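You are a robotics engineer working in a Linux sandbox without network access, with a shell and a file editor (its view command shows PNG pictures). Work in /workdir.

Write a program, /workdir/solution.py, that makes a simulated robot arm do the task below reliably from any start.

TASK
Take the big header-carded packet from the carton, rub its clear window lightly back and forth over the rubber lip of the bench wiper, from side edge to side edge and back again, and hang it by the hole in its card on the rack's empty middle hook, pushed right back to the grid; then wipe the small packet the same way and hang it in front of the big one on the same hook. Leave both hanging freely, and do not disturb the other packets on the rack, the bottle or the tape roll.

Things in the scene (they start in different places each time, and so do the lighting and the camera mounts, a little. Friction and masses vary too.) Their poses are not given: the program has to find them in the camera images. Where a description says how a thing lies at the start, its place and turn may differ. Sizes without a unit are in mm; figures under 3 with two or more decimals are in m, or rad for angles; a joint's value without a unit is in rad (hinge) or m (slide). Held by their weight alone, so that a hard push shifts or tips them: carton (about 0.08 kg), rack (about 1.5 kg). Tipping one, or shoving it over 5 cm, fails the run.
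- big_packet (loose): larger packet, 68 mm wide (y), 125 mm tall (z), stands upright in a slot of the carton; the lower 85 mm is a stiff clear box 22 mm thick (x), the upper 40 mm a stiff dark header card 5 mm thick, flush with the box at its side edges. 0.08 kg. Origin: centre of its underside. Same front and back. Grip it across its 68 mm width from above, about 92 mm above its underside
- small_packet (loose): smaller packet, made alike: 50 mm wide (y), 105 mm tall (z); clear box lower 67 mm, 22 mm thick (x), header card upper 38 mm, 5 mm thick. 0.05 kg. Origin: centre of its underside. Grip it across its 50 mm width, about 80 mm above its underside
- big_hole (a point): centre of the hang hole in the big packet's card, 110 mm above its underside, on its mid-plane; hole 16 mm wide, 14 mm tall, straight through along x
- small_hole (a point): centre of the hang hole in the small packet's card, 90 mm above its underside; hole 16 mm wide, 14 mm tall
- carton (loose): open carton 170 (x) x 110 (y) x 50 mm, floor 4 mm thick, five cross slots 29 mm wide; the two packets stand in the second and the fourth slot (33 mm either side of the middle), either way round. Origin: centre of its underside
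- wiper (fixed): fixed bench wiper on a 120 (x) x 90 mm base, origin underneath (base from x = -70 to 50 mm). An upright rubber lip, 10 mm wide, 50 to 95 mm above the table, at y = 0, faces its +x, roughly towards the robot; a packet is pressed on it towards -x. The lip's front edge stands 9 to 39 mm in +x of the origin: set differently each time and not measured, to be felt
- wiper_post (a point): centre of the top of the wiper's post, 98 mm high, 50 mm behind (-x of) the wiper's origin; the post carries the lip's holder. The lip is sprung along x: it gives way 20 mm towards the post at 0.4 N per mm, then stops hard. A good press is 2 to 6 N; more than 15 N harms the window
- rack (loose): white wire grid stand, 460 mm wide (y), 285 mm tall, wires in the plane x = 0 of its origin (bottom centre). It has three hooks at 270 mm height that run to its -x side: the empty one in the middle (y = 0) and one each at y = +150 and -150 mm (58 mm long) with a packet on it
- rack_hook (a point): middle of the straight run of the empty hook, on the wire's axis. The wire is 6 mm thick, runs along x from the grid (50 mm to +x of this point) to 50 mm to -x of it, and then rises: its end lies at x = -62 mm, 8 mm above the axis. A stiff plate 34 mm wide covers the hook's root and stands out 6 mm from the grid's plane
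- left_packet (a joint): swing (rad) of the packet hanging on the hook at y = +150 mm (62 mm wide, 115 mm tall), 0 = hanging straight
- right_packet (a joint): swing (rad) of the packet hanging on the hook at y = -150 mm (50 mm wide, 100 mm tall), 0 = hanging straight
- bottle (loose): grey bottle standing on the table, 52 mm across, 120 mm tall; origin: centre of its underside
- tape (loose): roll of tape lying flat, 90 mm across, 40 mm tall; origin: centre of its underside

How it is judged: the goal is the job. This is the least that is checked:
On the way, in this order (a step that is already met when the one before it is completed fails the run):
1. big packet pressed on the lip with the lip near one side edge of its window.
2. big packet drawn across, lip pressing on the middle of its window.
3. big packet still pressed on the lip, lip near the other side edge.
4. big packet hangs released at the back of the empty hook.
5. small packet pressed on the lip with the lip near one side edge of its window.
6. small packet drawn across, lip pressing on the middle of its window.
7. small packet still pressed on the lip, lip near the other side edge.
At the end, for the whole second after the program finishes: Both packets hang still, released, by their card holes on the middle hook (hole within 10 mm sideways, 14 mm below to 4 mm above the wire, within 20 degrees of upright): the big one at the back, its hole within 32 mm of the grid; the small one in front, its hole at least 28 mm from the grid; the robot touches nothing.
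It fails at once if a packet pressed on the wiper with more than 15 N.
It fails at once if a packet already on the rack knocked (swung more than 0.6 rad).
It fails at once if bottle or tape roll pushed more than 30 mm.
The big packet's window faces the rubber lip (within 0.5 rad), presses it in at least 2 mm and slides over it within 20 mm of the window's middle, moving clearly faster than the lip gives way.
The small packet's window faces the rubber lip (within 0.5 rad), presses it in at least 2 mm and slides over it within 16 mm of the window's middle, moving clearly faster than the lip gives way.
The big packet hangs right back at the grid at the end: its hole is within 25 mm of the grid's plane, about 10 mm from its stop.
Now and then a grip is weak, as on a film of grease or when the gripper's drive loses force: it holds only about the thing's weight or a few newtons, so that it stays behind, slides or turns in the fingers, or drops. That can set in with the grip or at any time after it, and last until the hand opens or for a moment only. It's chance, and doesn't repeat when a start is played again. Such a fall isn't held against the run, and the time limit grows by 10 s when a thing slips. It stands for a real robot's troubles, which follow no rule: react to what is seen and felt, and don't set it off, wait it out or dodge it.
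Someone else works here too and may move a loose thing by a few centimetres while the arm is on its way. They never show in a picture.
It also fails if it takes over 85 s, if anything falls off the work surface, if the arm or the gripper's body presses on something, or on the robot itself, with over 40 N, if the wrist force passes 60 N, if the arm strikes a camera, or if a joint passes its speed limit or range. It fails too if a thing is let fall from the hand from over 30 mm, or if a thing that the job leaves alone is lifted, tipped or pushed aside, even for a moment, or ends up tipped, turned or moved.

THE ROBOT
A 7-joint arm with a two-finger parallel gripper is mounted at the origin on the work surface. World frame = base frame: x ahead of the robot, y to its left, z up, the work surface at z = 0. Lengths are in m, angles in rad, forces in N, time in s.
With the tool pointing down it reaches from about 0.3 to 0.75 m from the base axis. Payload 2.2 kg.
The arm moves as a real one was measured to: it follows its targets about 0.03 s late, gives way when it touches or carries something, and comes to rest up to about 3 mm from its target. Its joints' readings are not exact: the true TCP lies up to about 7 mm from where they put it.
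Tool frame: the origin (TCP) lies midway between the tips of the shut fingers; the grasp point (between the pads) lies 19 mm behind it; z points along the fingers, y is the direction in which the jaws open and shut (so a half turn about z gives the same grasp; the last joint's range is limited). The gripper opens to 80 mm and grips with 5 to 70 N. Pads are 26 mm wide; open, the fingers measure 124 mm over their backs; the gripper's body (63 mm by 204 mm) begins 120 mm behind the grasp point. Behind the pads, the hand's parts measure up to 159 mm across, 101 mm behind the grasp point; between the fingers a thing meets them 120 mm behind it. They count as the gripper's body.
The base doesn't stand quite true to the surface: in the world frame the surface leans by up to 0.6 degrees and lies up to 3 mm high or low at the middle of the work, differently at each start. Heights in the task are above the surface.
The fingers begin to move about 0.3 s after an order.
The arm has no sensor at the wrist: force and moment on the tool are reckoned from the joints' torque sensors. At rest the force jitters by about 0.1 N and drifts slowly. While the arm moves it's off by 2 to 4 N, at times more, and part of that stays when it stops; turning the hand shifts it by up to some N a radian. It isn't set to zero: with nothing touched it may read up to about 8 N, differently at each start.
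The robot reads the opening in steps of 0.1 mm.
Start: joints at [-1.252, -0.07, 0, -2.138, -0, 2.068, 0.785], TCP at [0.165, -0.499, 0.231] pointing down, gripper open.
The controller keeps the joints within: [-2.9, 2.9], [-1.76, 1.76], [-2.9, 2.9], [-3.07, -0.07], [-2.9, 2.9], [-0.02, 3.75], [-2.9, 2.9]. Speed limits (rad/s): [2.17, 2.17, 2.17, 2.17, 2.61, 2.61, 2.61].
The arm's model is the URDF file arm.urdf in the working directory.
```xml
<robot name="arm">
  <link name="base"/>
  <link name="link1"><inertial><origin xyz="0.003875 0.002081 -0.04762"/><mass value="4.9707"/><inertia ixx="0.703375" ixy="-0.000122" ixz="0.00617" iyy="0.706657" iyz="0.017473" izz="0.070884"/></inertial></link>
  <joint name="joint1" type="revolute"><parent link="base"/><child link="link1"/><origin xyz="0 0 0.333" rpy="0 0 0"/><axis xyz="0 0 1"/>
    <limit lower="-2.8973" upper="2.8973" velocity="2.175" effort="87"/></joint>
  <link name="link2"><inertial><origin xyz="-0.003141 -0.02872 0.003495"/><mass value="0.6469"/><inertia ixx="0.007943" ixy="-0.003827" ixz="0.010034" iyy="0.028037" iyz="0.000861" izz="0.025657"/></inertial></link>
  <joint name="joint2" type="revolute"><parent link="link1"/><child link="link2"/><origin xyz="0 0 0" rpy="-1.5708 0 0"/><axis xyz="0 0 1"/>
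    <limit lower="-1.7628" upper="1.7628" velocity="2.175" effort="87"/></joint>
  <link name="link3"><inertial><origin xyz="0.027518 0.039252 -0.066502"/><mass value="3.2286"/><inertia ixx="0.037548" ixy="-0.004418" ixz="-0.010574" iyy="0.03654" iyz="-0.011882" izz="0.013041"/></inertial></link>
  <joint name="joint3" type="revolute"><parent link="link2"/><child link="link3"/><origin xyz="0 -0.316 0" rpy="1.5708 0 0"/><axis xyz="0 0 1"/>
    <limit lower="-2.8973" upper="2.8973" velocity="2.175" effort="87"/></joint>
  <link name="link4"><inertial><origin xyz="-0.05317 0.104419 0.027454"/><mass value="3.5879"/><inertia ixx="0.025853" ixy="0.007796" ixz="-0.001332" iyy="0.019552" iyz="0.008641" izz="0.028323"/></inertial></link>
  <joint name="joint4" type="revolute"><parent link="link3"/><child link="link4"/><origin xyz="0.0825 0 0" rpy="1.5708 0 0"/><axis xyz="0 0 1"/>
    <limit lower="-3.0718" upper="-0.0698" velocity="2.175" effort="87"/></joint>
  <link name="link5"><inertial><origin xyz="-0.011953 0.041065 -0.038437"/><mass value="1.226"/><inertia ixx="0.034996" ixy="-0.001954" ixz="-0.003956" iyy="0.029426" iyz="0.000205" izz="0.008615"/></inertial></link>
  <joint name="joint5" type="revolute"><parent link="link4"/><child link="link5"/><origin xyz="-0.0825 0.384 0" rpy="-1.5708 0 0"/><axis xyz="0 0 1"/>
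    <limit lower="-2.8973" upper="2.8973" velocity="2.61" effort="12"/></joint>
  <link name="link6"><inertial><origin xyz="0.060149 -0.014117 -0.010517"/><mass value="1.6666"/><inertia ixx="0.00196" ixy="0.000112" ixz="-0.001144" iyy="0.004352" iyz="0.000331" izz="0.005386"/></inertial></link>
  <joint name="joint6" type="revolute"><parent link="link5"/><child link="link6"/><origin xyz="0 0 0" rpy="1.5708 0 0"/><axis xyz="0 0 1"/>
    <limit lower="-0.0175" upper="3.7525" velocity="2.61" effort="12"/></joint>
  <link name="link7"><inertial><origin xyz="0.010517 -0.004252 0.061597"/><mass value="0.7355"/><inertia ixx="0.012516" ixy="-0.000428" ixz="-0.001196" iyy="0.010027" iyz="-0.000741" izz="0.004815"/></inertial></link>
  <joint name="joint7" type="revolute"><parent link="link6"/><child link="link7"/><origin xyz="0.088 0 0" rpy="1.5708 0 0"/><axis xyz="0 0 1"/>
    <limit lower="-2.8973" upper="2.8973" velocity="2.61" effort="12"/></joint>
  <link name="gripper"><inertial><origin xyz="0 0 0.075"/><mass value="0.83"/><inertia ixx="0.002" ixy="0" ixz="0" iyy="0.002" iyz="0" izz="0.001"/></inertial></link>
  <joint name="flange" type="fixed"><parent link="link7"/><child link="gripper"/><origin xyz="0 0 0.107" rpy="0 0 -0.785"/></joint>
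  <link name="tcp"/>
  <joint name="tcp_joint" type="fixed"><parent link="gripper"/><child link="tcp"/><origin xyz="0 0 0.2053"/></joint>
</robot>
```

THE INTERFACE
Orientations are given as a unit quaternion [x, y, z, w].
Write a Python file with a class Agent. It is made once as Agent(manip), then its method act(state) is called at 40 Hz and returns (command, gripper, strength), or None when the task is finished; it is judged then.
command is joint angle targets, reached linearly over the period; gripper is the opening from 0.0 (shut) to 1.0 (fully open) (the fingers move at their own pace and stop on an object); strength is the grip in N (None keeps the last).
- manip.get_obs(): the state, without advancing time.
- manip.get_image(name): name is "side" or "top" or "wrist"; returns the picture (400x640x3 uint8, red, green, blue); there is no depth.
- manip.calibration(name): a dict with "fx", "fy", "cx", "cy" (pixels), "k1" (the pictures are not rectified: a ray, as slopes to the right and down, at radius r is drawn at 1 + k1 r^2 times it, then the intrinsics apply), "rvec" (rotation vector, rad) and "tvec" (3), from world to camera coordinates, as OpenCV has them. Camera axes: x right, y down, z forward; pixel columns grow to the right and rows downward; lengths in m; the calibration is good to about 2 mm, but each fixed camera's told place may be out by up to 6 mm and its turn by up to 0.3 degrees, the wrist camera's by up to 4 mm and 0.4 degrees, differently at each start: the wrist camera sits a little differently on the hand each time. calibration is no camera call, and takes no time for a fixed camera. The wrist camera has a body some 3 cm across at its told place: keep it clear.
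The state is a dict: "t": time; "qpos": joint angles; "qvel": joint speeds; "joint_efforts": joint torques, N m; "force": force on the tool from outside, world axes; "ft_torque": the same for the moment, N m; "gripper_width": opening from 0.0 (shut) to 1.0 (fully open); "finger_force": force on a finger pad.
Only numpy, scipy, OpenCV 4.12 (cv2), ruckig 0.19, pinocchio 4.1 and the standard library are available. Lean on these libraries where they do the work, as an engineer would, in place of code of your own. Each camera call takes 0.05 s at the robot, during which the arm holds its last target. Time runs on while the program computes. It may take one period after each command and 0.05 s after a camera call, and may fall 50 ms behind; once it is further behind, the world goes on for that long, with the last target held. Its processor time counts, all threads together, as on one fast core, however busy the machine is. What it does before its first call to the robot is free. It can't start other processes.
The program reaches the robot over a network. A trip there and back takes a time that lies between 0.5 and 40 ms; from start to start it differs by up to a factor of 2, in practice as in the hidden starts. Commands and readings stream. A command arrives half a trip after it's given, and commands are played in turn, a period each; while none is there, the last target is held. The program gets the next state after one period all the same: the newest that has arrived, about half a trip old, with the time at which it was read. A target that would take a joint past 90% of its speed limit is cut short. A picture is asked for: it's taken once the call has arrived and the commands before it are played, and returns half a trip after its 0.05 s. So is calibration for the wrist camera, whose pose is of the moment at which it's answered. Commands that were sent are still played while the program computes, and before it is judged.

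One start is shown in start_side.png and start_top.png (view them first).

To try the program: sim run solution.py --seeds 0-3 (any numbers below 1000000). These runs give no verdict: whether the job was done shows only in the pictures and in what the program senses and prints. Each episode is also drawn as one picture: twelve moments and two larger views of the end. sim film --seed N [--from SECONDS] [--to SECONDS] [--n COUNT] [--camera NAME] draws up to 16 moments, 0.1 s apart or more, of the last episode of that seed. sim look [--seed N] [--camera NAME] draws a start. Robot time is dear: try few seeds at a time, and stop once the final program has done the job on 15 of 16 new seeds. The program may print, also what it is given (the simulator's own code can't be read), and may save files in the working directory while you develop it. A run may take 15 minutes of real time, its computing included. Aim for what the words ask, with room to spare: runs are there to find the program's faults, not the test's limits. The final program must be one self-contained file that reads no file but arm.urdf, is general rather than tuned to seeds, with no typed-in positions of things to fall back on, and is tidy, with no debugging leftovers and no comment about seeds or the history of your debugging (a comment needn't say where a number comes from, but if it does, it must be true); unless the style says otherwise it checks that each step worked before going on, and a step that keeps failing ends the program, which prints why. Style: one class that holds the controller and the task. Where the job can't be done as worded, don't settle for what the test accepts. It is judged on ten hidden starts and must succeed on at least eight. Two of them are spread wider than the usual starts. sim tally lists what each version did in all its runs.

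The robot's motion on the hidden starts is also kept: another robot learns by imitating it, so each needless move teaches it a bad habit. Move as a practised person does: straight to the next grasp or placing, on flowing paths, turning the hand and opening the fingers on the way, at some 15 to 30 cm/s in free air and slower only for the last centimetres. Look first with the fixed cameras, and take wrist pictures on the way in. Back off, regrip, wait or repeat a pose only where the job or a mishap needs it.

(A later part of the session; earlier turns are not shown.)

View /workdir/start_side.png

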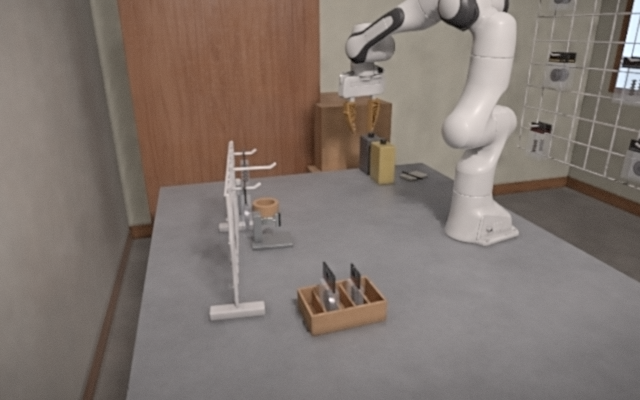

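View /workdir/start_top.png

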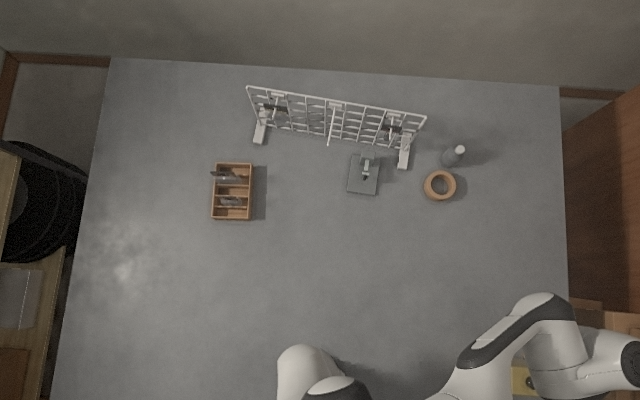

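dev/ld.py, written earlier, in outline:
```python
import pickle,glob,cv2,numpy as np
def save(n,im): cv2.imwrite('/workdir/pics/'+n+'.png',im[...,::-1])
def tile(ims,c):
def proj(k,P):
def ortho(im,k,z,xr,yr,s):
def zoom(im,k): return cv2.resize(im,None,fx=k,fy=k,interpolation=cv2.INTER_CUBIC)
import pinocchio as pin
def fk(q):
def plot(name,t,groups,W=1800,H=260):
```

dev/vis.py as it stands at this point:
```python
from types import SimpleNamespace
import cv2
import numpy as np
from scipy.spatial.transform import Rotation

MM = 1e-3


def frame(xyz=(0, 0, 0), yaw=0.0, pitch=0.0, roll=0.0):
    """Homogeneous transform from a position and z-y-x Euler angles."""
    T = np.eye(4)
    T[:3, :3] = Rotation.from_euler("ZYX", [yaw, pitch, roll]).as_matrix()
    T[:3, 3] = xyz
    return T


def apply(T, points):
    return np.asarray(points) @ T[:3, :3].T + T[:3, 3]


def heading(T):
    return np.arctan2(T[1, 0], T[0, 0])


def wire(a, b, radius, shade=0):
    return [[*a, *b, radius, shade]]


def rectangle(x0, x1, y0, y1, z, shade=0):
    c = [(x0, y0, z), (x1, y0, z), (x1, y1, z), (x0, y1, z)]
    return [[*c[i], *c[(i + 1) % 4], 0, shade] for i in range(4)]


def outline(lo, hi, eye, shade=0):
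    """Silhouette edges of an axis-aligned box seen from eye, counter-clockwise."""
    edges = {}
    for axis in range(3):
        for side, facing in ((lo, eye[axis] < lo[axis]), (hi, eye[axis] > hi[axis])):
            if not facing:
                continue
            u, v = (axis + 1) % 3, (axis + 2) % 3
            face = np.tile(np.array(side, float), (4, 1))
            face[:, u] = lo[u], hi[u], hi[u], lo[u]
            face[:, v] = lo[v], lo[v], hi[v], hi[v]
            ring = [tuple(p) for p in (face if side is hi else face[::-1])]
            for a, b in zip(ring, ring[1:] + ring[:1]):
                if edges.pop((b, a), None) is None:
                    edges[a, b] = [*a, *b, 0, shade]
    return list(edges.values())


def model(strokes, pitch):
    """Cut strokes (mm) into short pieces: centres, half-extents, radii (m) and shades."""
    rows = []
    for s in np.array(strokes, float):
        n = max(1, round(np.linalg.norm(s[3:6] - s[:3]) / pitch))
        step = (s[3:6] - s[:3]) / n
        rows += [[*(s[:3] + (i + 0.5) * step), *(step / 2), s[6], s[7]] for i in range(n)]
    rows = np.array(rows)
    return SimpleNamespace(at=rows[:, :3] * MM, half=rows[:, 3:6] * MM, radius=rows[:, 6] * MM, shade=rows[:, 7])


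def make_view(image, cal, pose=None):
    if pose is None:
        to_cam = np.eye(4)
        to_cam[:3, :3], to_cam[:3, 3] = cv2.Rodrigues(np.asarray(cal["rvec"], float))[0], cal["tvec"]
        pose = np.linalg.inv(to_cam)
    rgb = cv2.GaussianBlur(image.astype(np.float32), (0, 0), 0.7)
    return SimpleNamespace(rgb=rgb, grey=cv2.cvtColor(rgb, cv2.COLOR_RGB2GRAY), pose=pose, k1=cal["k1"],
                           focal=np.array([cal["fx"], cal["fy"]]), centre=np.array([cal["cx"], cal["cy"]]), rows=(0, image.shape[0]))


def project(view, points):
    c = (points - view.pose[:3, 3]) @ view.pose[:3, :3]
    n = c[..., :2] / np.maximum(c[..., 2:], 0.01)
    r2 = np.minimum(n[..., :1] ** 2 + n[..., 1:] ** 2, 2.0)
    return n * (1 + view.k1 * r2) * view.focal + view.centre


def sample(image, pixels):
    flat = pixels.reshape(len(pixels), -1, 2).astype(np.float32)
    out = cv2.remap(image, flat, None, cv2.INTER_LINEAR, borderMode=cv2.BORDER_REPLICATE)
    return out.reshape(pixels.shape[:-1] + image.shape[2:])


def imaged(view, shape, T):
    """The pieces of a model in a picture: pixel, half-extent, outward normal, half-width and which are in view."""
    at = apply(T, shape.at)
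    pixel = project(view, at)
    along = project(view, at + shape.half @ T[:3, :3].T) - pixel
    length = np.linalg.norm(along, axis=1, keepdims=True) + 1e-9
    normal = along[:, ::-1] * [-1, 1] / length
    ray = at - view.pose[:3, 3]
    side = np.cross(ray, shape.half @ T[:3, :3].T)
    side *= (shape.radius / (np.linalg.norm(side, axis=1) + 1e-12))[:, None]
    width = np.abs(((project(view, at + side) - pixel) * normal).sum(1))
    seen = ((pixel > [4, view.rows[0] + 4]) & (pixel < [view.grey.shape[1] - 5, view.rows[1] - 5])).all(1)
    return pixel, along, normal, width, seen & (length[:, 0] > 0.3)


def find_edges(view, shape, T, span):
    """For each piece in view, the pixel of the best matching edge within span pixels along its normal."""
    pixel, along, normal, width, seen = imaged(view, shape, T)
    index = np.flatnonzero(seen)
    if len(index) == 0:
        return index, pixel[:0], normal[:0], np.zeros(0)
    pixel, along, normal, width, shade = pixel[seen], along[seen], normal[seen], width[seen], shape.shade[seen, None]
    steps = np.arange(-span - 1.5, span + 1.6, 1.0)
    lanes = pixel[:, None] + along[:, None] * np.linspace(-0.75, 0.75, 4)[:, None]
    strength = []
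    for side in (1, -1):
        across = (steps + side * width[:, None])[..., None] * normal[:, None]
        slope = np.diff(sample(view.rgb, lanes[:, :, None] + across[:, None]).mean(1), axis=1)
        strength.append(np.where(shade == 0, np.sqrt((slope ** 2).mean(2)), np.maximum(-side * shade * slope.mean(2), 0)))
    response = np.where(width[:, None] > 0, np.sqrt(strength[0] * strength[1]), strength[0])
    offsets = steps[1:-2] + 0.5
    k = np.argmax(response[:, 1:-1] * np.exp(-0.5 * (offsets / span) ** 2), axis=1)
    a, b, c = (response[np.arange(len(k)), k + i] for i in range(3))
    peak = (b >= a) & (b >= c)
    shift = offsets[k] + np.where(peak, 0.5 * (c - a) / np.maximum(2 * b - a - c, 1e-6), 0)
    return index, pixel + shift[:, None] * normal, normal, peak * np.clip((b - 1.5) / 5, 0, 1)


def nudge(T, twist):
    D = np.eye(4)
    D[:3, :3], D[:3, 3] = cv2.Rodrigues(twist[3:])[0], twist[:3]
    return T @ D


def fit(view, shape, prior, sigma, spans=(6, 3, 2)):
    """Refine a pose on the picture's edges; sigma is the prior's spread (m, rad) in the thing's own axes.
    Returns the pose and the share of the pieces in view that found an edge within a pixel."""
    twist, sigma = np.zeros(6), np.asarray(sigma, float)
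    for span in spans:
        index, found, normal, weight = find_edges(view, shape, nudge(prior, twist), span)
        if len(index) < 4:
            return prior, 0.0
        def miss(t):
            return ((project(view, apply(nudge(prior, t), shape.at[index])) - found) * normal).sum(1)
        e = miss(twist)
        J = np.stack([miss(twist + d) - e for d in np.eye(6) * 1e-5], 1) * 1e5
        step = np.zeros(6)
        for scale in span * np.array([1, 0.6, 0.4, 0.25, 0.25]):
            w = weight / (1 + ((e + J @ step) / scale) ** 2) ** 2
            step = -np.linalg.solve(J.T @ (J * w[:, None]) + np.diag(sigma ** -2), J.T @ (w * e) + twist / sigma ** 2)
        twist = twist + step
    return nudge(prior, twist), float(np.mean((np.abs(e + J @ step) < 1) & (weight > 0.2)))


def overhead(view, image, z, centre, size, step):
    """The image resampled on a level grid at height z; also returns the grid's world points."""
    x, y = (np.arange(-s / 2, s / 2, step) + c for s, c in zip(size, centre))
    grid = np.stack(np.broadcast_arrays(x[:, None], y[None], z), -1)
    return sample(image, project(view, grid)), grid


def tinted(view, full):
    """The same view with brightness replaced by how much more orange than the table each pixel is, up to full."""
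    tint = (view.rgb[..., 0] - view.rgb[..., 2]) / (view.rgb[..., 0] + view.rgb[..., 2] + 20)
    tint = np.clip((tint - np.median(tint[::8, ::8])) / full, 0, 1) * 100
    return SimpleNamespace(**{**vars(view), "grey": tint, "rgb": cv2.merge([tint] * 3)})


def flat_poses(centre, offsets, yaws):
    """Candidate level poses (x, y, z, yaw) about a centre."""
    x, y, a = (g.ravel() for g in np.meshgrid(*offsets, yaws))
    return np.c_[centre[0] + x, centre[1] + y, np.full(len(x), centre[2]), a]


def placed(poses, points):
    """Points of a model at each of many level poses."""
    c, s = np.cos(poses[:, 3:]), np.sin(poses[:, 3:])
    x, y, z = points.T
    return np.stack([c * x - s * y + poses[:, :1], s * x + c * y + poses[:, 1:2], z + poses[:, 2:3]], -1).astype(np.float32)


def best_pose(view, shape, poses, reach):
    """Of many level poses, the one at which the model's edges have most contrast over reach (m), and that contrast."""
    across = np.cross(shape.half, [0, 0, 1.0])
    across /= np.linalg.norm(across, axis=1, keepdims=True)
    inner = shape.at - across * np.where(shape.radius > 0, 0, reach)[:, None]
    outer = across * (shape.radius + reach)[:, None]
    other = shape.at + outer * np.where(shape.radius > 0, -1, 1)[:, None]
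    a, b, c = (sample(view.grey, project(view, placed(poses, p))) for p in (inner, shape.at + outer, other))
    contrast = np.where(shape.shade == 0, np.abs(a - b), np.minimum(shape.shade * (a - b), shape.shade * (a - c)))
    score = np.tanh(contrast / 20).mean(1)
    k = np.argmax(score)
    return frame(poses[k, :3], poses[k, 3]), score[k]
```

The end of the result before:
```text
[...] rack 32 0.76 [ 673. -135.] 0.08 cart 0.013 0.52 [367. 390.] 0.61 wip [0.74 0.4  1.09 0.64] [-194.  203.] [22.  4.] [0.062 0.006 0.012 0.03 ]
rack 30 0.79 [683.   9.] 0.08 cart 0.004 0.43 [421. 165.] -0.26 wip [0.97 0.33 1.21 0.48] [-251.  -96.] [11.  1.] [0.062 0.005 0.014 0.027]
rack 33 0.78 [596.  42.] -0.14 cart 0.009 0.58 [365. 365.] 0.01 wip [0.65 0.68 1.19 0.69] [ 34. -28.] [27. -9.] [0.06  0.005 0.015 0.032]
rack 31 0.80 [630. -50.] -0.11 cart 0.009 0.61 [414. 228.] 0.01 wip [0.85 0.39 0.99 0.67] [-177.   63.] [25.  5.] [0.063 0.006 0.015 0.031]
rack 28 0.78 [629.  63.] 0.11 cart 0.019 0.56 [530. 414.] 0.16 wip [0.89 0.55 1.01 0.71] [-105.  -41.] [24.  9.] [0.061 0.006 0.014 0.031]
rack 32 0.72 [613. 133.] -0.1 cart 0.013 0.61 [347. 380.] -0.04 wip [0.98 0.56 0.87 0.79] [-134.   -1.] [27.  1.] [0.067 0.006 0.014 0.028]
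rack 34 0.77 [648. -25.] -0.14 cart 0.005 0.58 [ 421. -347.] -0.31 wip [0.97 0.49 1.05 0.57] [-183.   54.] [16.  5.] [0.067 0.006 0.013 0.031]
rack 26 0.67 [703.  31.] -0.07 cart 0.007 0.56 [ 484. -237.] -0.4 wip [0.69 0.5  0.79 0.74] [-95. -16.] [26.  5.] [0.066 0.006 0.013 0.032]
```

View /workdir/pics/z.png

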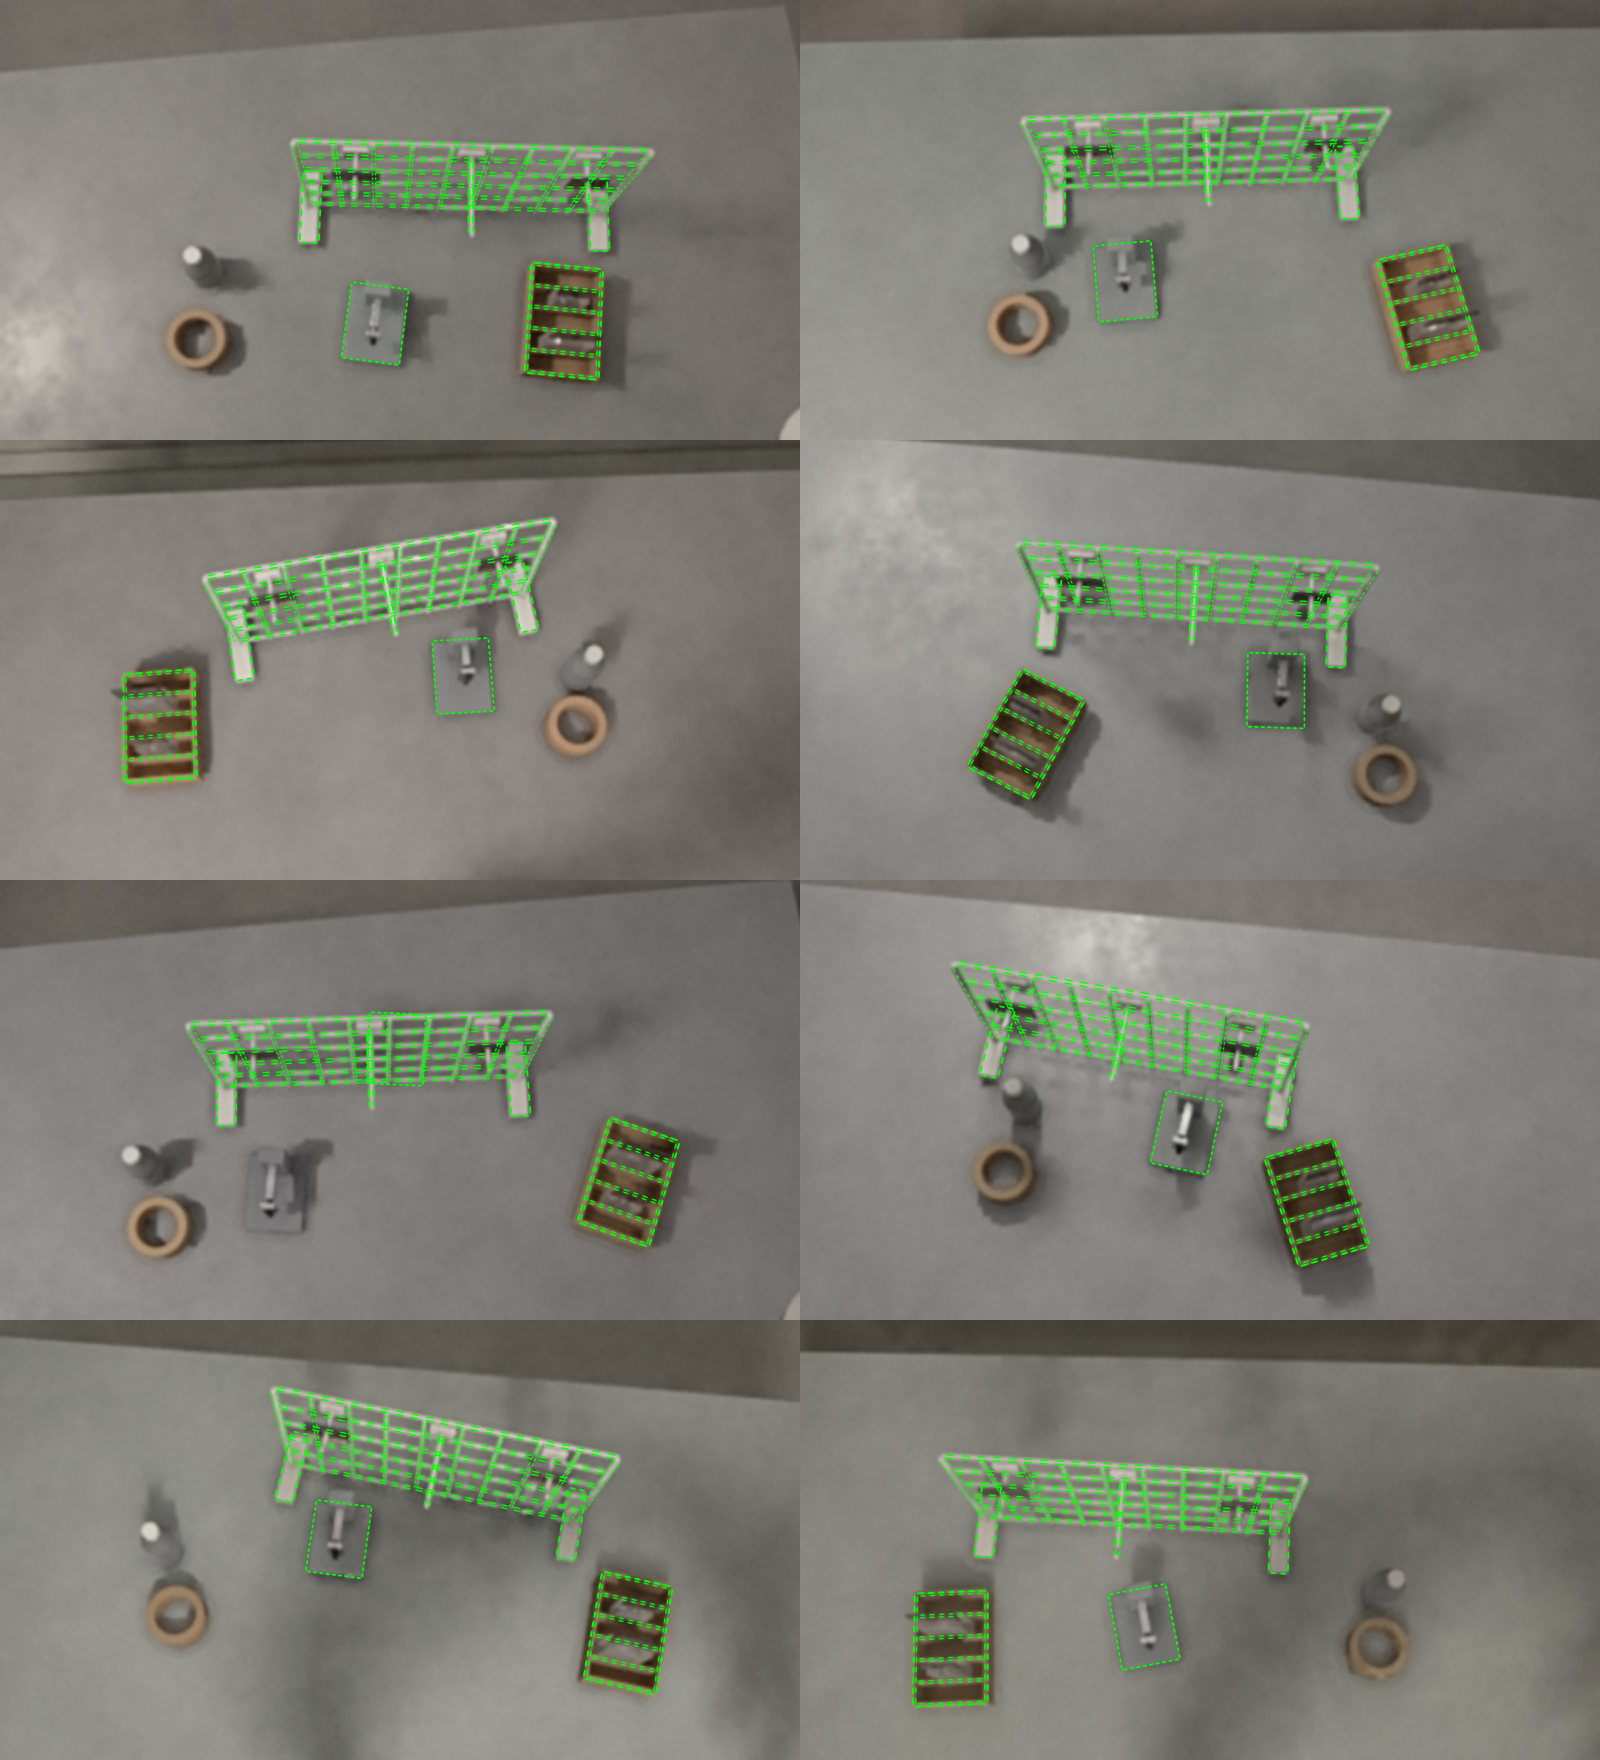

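```bash
cd /workdir/dev; cat > task.py <<'E'

# ---- The things. Models are strokes in mm; their shade is +1 if brighter inside, -1 if darker, 0 if either.

BIG = SimpleNamespace(name="big", width=68, height=125, box=85, hole=110, grip=92, hang=17)
SMALL = SimpleNamespace(name="small", width=50, height=105, box=67, hole=90, grip=80, hang=55)

HOOK_TIP, HOOK_BEND, HOOK_HEIGHT = (-112, 0, 278), (-100, 0, 270), 270
RACK = model(
    [s for y in np.linspace(-230, 230, 10)[1:-1] for s in wire((0, y, 30), (0, y, 285), 2.2)]
    + [s for z in np.linspace(20, 285, 6) for s in wire((4, -230, z), (4, 230, z), 2.2, 1)]
    + [s for y in (-230, 230) for s in wire((0, y, 30), (0, y, 285), 4) + rectangle(-60, 60, y - 15, y + 15, 16, 1)]
    + 3 * (wire((-8, 0, HOOK_HEIGHT), HOOK_BEND, 3, 1) + wire(HOOK_BEND, HOOK_TIP, 3, 1)
           + wire((-114.7, 1.5, 279), (-114.7, -1.5, 279), 0, 1)), 20)
RACK_EDGES = model(wire(HOOK_TIP, (0, 0, 278), 0) + wire((0, -230, 285), (0, 230, 285), 0)
                   + [s for y in (-150, 150) for s in wire((-70, y, 278), (0, y, 278), 0)], 5).at
CARTON = model([s for x in (-83, -49.5, -16.5, 16.5, 49.5, 83) for s in wire((x, -50, 50), (x, 50, 50), 2, 1)]
               + [s for y in (-53, 53) for s in wire((-83, y, 50), (83, y, 50), 2, 1)], 12)
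WIPER_BASE = model(rectangle(-70, 50, -45, 45, 9.5), 10)
WIPER_ROUGH = model(wire((-12, -10, 97), (-12, 10, 97), 3, 1) + wire((-4, -3, 85), (-4, 3, 85), 4, -1)
                    + wire((-50, 0, 83), (-20, 0, 83), 6, 1), 5)
WIPER_HEAD = model(rectangle(-15, -9, -11, 11, 97, 1) + wire((-5, 0, 55), (-5, 0, 90), 5, -1)
                   + wire((-48, 0, 83), (-24, 0, 83), 6, 1), 4)
FINGERS = model([s for g in (1, -1) for s in
                 wire((12.4, g * 39.5, -2.4), (-12.4, g * 39.5, -2.4), 0, g)
                 + wire((-12.4, g * 39.5, -2.4), (-12.6, g * 39.5, -50), 0, g)
                 + wire((12.4, g * 43.3, -2.4), (12.6, g * 57.4, -30), 0, -g)], 5)


def at(T, x=0, y=0, z=0, pitch=0.0):
    """The pose offset from T by (x, y, z) mm along T's own axes and pitched forward."""
    return T @ frame(np.array([x, y, z]) * MM, pitch=pitch)


def level(T):
    return frame(T[:3, 3], heading(T))


def card(packet, view, T):
    """Outline of a packet's dark card as the view sees it; a packet's frame lies in its hang hole."""
    eye = apply(np.linalg.inv(T), view.pose[:3, 3]) / MM
    return model(outline((-2.5, -packet.width / 2, packet.box - packet.hole),
                         (2.5, packet.width / 2, packet.height - packet.hole), eye, -1), 4)


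def find_rack(view):
    step = 0.004
    grey, grid = overhead(view, view.grey, 0.277, (0.65, 0), (0.7, 1.3), step)
    ridges = np.minimum(cv2.morphologyEx(grey, cv2.MORPH_TOPHAT, np.ones((5, 5))), 40)
    bars = [((25, -230), (25, 230), -0.4, 4), ((6, -230), (6, 230), 1, 1), ((0, 0), (-112, 0), 3, 1),
            ((-4, 135), (-4, 165), 1, 1), ((-4, -135), (-4, -165), 1, 1)]
    matches = []
    for yaw in np.arange(-0.7, 0.71, 0.035):
        pattern = np.zeros((101, 131), np.float32)
        for a, b, weight, thickness in bars:
            ends = apply(frame(yaw=yaw), [(*a, 0), (*b, 0)])[:, 1::-1] * MM / step + (65, 50)
            cv2.line(pattern, *np.round(ends).astype(int).tolist(), weight, thickness)
        _, score, _, (j, i) = cv2.minMaxLoc(cv2.matchTemplate(ridges, pattern, cv2.TM_CCORR))
        matches.append((score / pattern[pattern > 0].sum(), frame((*grid[i + 50, j + 65, :2], 0), yaw)))
    return fit(view, RACK, max(matches, key=lambda m: m[0])[1], [0.005, 0.005, 0.001, 0.002, 0.002, 0.03], (3, 2, 2))


def find_carton(view):
    step = 0.003
    orange, grid = overhead(view, tinted(view, 0.2).grey, 0.04, (0.52, 0), (0.7, 1.3), step)
    mask = cv2.morphologyEx((orange > 45).astype(np.uint8), cv2.MORPH_CLOSE, np.ones((5, 5)))
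    boxes = []
    for contour in cv2.findContours(mask, cv2.RETR_EXTERNAL, cv2.CHAIN_APPROX_SIMPLE)[0]:
        corners = cv2.boxPoints(cv2.minAreaRect(contour))[:, ::-1] * step + grid[0, 0, :2]
        short, long = sorted(np.diff(corners[:3], axis=0), key=np.linalg.norm)
        misfit = abs(np.linalg.norm(short) - 0.115) + abs(np.linalg.norm(long) - 0.173)
        boxes.append((misfit, frame((*corners.mean(0), 0), np.arctan(long[1] / (long[0] + 1e-9)))))
    return fit(view, CARTON, min(boxes, key=lambda b: b[0])[1], [0.005, 0.005, 0.001, 0.002, 0.002, 0.03], (3, 2, 2))


def find_wiper(view, rack):
    """The wiper's frame moved to the lip's front edge."""
    area = (0.085, (0.52, 0), (0.6, 1.1), 0.003)
    grey, grid = overhead(view, view.grey, *area)
    dark = cv2.morphologyEx(grey, cv2.MORPH_BLACKHAT, np.ones((9, 9))) / (grey + 10)
    dark *= overhead(view, tinted(view, 0.2).grey, *area)[0] < 40
    dark *= apply(np.linalg.inv(rack), grid)[..., 0] < -0.08
    spots = np.argwhere((dark == cv2.dilate(dark, np.ones((9, 9)))) & (dark > 0))
    heads = [best_pose(view, WIPER_ROUGH, flat_poses((*grid[i, j, :2], 0), [np.arange(-0.007, 0.003, 0.003), (-0.003, 0, 0.003)],
                                                     np.pi + np.arange(-0.8, 0.81, 0.1)), 0.004)
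             for i, j in spots[np.argsort(-dark[tuple(spots.T)])[:12]]]
    wipers = []
    for head, score in sorted(heads, key=lambda h: -h[1])[:4]:
        poses = flat_poses(at(head, -24)[:3, 3], [np.arange(-0.018, 0.019, 0.003), np.arange(-0.012, 0.013, 0.003)],
                           heading(head) + np.arange(-0.2, 0.21, 0.05))
        base, base_score = best_pose(view, WIPER_BASE, poses, 0.003)
        wipers.append((score + base_score, head, base))
    score, head, base = max(wipers, key=lambda w: w[0])
    base = fit(view, WIPER_BASE, base, [0.005, 0.005, 0.001, 0.002, 0.002, 0.05], (2, 2))[0]
    return frame(head[:3, 3], heading(base)), score


PERIOD = 0.025


class Agent:
    def __init__(self, manip):
        self.manip = manip
        self.arm = pin.buildModelFromUrdf("arm.urdf")
        self.data = self.arm.createData()
        self.tcp = self.arm.getFrameId("tcp")
        self.opening = 1.0
        self.script = self.job()

    def act(self, state):
        self.state = state
        try:
            return next(self.script), self.opening, 60
        except StopIteration:
            return None
        except RuntimeError as reason:
            print("Stopped:", reason)
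            return None

    def forward(self, q):
        pin.framesForwardKinematics(self.arm, self.data, q)
        return self.data.oMf[self.tcp].homogeneous.copy()

    def inverse(self, T, q):
        q, free = q.copy(), [0, 1, 3, 4, 5, 6]
        for _ in range(3):
            now = self.forward(q)
            error = np.r_[T[:3, 3] - now[:3, 3], pin.log3(T[:3, :3] @ now[:3, :3].T)]
            J = pin.computeFrameJacobian(self.arm, self.data, q, self.tcp, pin.LOCAL_WORLD_ALIGNED)[:, free]
            q[free] += np.linalg.solve(J.T @ J + 1e-5 * np.eye(6), J.T @ error)
        return np.clip(q, self.arm.lowerPositionLimit + 0.03, self.arm.upperPositionLimit - 0.03)

    def command(self, q):
        self.sent.append(q)
        self.q = q
        return q + self.trim

    def move(self, legs, blend=0.4, grip=None):
        poses = [self.forward(self.q) @ self.hold] + [T for T, _ in legs]
        points = np.array([np.r_[T[:3, 3], Rotation.from_matrix(T[:3, :3]).as_euler("ZYX")] for T in poses])
        steps = np.diff(points, axis=0)
        spans = np.maximum(np.linalg.norm(steps[:, :3], axis=1) / [v for _, v in legs], np.linalg.norm(steps[:, 3:], axis=1) / 0.9)
        times = np.r_[0, np.cumsum(spans + 1e-6)]
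        window = np.hanning(round(blend / PERIOD) + 2)[1:-1]
        clock = np.arange(1 - len(window), times[-1] / PERIOD + len(window)) * PERIOD
        path = np.transpose([np.convolve(np.interp(clock, times, p), window / window.sum(), "valid") for p in points.T])[1:]
        unhold = np.linalg.inv(self.hold)
        for k, p in enumerate(path):
            if grip is not None and (len(path) - k) * PERIOD < 0.25:
                self.opening = grip
            yield self.command(self.inverse(frame(p[:3], *p[3:]) @ unhold, self.q))

    def wait(self, seconds):
        for _ in range(round(seconds / PERIOD)):
            yield self.command(self.q)

    def look(self):
        yield from self.wait(0.1)
        image = self.manip.get_image("wrist")
        self.state = self.manip.get_obs()
        return make_view(image, self.lens, self.forward(self.state["qpos"]) @ self.mount)

    def survey(self):
        top = make_view(self.manip.get_image("top"), self.manip.calibration("top"))
        self.lens = self.manip.calibration("wrist")
        wrist = make_view(self.manip.get_image("wrist"), self.lens)
        self.q = self.state["qpos"].copy()
        self.sent, self.trim = [], np.zeros(7)
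        wrist.pose = np.linalg.inv(self.forward(self.q)) @ wrist.pose
        seen, share = fit(tinted(wrist, 0.06), FINGERS, np.eye(4), [0.002] * 3 + [0.002] * 3, (12, 6, 3, 2))
        self.mount = np.linalg.inv(seen) @ wrist.pose
        self.rack, a = find_rack(top)
        self.carton, b = find_carton(top)
        self.lip, c = find_wiper(top, self.rack)
        print(share, a, b, c, seen[:3, 3])

    def grasp_frame(self, packet, lean):
        """The packet's frame in the tool's when it is gripped upright with the hand leaning back."""
        back = 19 * np.sin(lean) + 13 * np.cos(lean) - 13.5
        tool = at(at(np.eye(4), -back, 0, packet.grip + 2 - packet.hole, -lean), z=-19) @ frame(roll=np.pi)
        return np.linalg.inv(tool)

    def route(self, start, goal, speed=0.28):
        legs = []
        for u in np.linspace(0, 1, 13)[1:-1]:
            p = (1 - u) * start[:3, 3] + u * goal[:3, 3]
            p[:2] *= max(1, 0.38 / np.hypot(*p[:2]))
            x, y, z = apply(np.linalg.inv(self.rack), p)
            p = apply(self.rack, (min(x, np.interp(abs(y), (0.1, 0.16, 0.24, 0.38), (-0.17, -0.135, -0.135, 0.05))), y, z))
            a, b = (Rotation.from_matrix(T[:3, :3]).as_euler("ZYX") for T in (start, goal))
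            legs.append((frame(p, *((1 - u) * a + u * b)), speed))
        return legs + [(goal, speed)]

    def here(self):
        return self.forward(self.q) @ self.hold

    def job(self):
        self.survey()
        self.hold = self.grasp_frame(BIG, 0.26)
        yield from self.move(self.route(self.here(), at(level(self.carton), -40, 0, 215)), 0.6)
        view = yield from self.look()
        self.hold = self.grasp_frame(BIG, 0.5)
        yield from self.move([(at(level(self.carton), -40, 0, 215), 0.2)])
        view = yield from self.look()
E
cat > build.sh <<'E'
cd /workdir/dev
(sed 's/^import numpy as np/import numpy as np\nimport pinocchio as pin/' vis.py; cat task.py) > ../solution.py
E
cat > logw.py <<'E'


import pickle, time as _t, zlib
_Agent = Agent
class _M:
    def __init__(s, m, a): s.m, s.a = m, a
    def get_obs(s): return s.m.get_obs()
    def calibration(s, n):
        c = s.m.calibration(n); s.a.cals[n] = c; return c
    def get_image(s, n):
        im = s.m.get_image(n); a = s.a
        a.pics.append(dict(cam=n, im=im, st=s.m.get_obs(), **{k: np.copy(getattr(a, k)) for k in ('mount', 'hold', 'rack', 'carton', 'lip') if hasattr(a, k)}))
        return im
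class Agent(_Agent):
    def __init__(s, m):
        s.pics, s.log, s.cals = [], [], {}
        super().__init__(_M(m, s))
    def act(s, st):
        try: r = super().act(st)
        except Exception:
            import traceback; print(traceback.format_exc()); r = None
        if r is None or st['t'] > 83:
            tag = '%08x' % zlib.crc32(s.cals['top']['rvec'].tobytes() + str(_t.time_ns()).encode()); print('TAG', tag)
            pickle.dump(dict(pics=s.pics, log=s.log, cals=s.cals), open('data/r_%s.pkl' % tag, 'wb')); return None
        s.log.append((st, np.copy(r[0]), s.q.copy(), r[1], s.hold.copy(), s.lip.copy(), s.rack.copy()))
        return r
E
cat > go.py <<'E'
import subprocess,sys,re,os
os.chdir('/workdir');open('dev/run.py','w').write(open('solution.py').read()+open('dev/logw.py').read()+(open(sys.argv[2]).read() if len(sys.argv)>2 else ''))
o=subprocess.run(['sim','run','dev/run.py','--seeds',sys.argv[1]],capture_output=True,text=True);o=o.stdout+o.stderr
seed=None
for l in o.splitlines():
    m=re.match(r'seed (\d+):',l)
    if m: seed=m[1]
    m=re.search(r'TAG (\w+)',l)
    if m: os.rename('data/r_%s.pkl'%m[1],'data/run%s.pkl'%seed)
    else: print(l)
E
sh build.sh; python3 go.py 0-3; cat >> ld.py <<'E'
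def run(n): return pickle.load(open('/workdir/data/run%d.pkl'%n,'rb'))
E
python3 -c "
from ld import *
save('z',tile([zoom(p['im'][20:330,160:460],2) for n in range(4) for p in run(n)['pics'][2:]],3))"
```

View /workdir/pics/z.png

```text
seed 0: ran (4.74 s, 0.12 s of it while the program computed)
  peaks (forces smoothed over 0.04 s; joint_speed as a share of its limit): {'wrist_N': 1.98, 'joint_speed': 0.54}
  printed:
    0.7857142857142857 0.7663551401869159 0.9078947368421053 1.319681470869723 [-1.82019781e-03  1.02798126e-03  5.60774661e-05]
seed 1: ran (6.42 s, 0.12 s of it while the program computed)
  peaks (forces smoothed over 0.04 s; joint_speed as a share of its limit): {'wrist_N': 2.05, 'joint_speed': 0.61}
  printed:
    0.8809523809523809 0.8130841121495327 0.8289473684210527 1.3542657152097337 [-0.0010423  -0.00219245 -0.00084582]
seed 2: ran (4.32 s, 0.13 s of it while the program computed)
  peaks (forces smoothed over 0.04 s; joint_speed as a share of its limit): {'wrist_N': 2.09, 'joint_speed': 0.57}
  printed:
    0.8571428571428571 0.6012461059190031 0.6710526315789473 1.4953218255788627 [-0.00218401  0.00055912  0.00090786]
seed 3: ran (6.1 s, 0.12 s of it while the program computed)
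  peaks (forces smoothed over 0.04 s; joint_speed as a share of its limit): {'wrist_N': 1.96, 'joint_speed': 0.55}
  printed:
    1.0 0.7383177570093458 0.5394736842105263 1.2488546900951674 [ 0.00057444 -0.00015438 -0.00036743]
seed 0 drawn, picture: /workdir/pics/film_21_0.png
seed 1 drawn, picture: /workdir/pics/film_21_1.png
seed 2 drawn, picture: /workdir/pics/film_21_2.png
seed 3 drawn, picture: /workdir/pics/film_21_3.png
4 run
```

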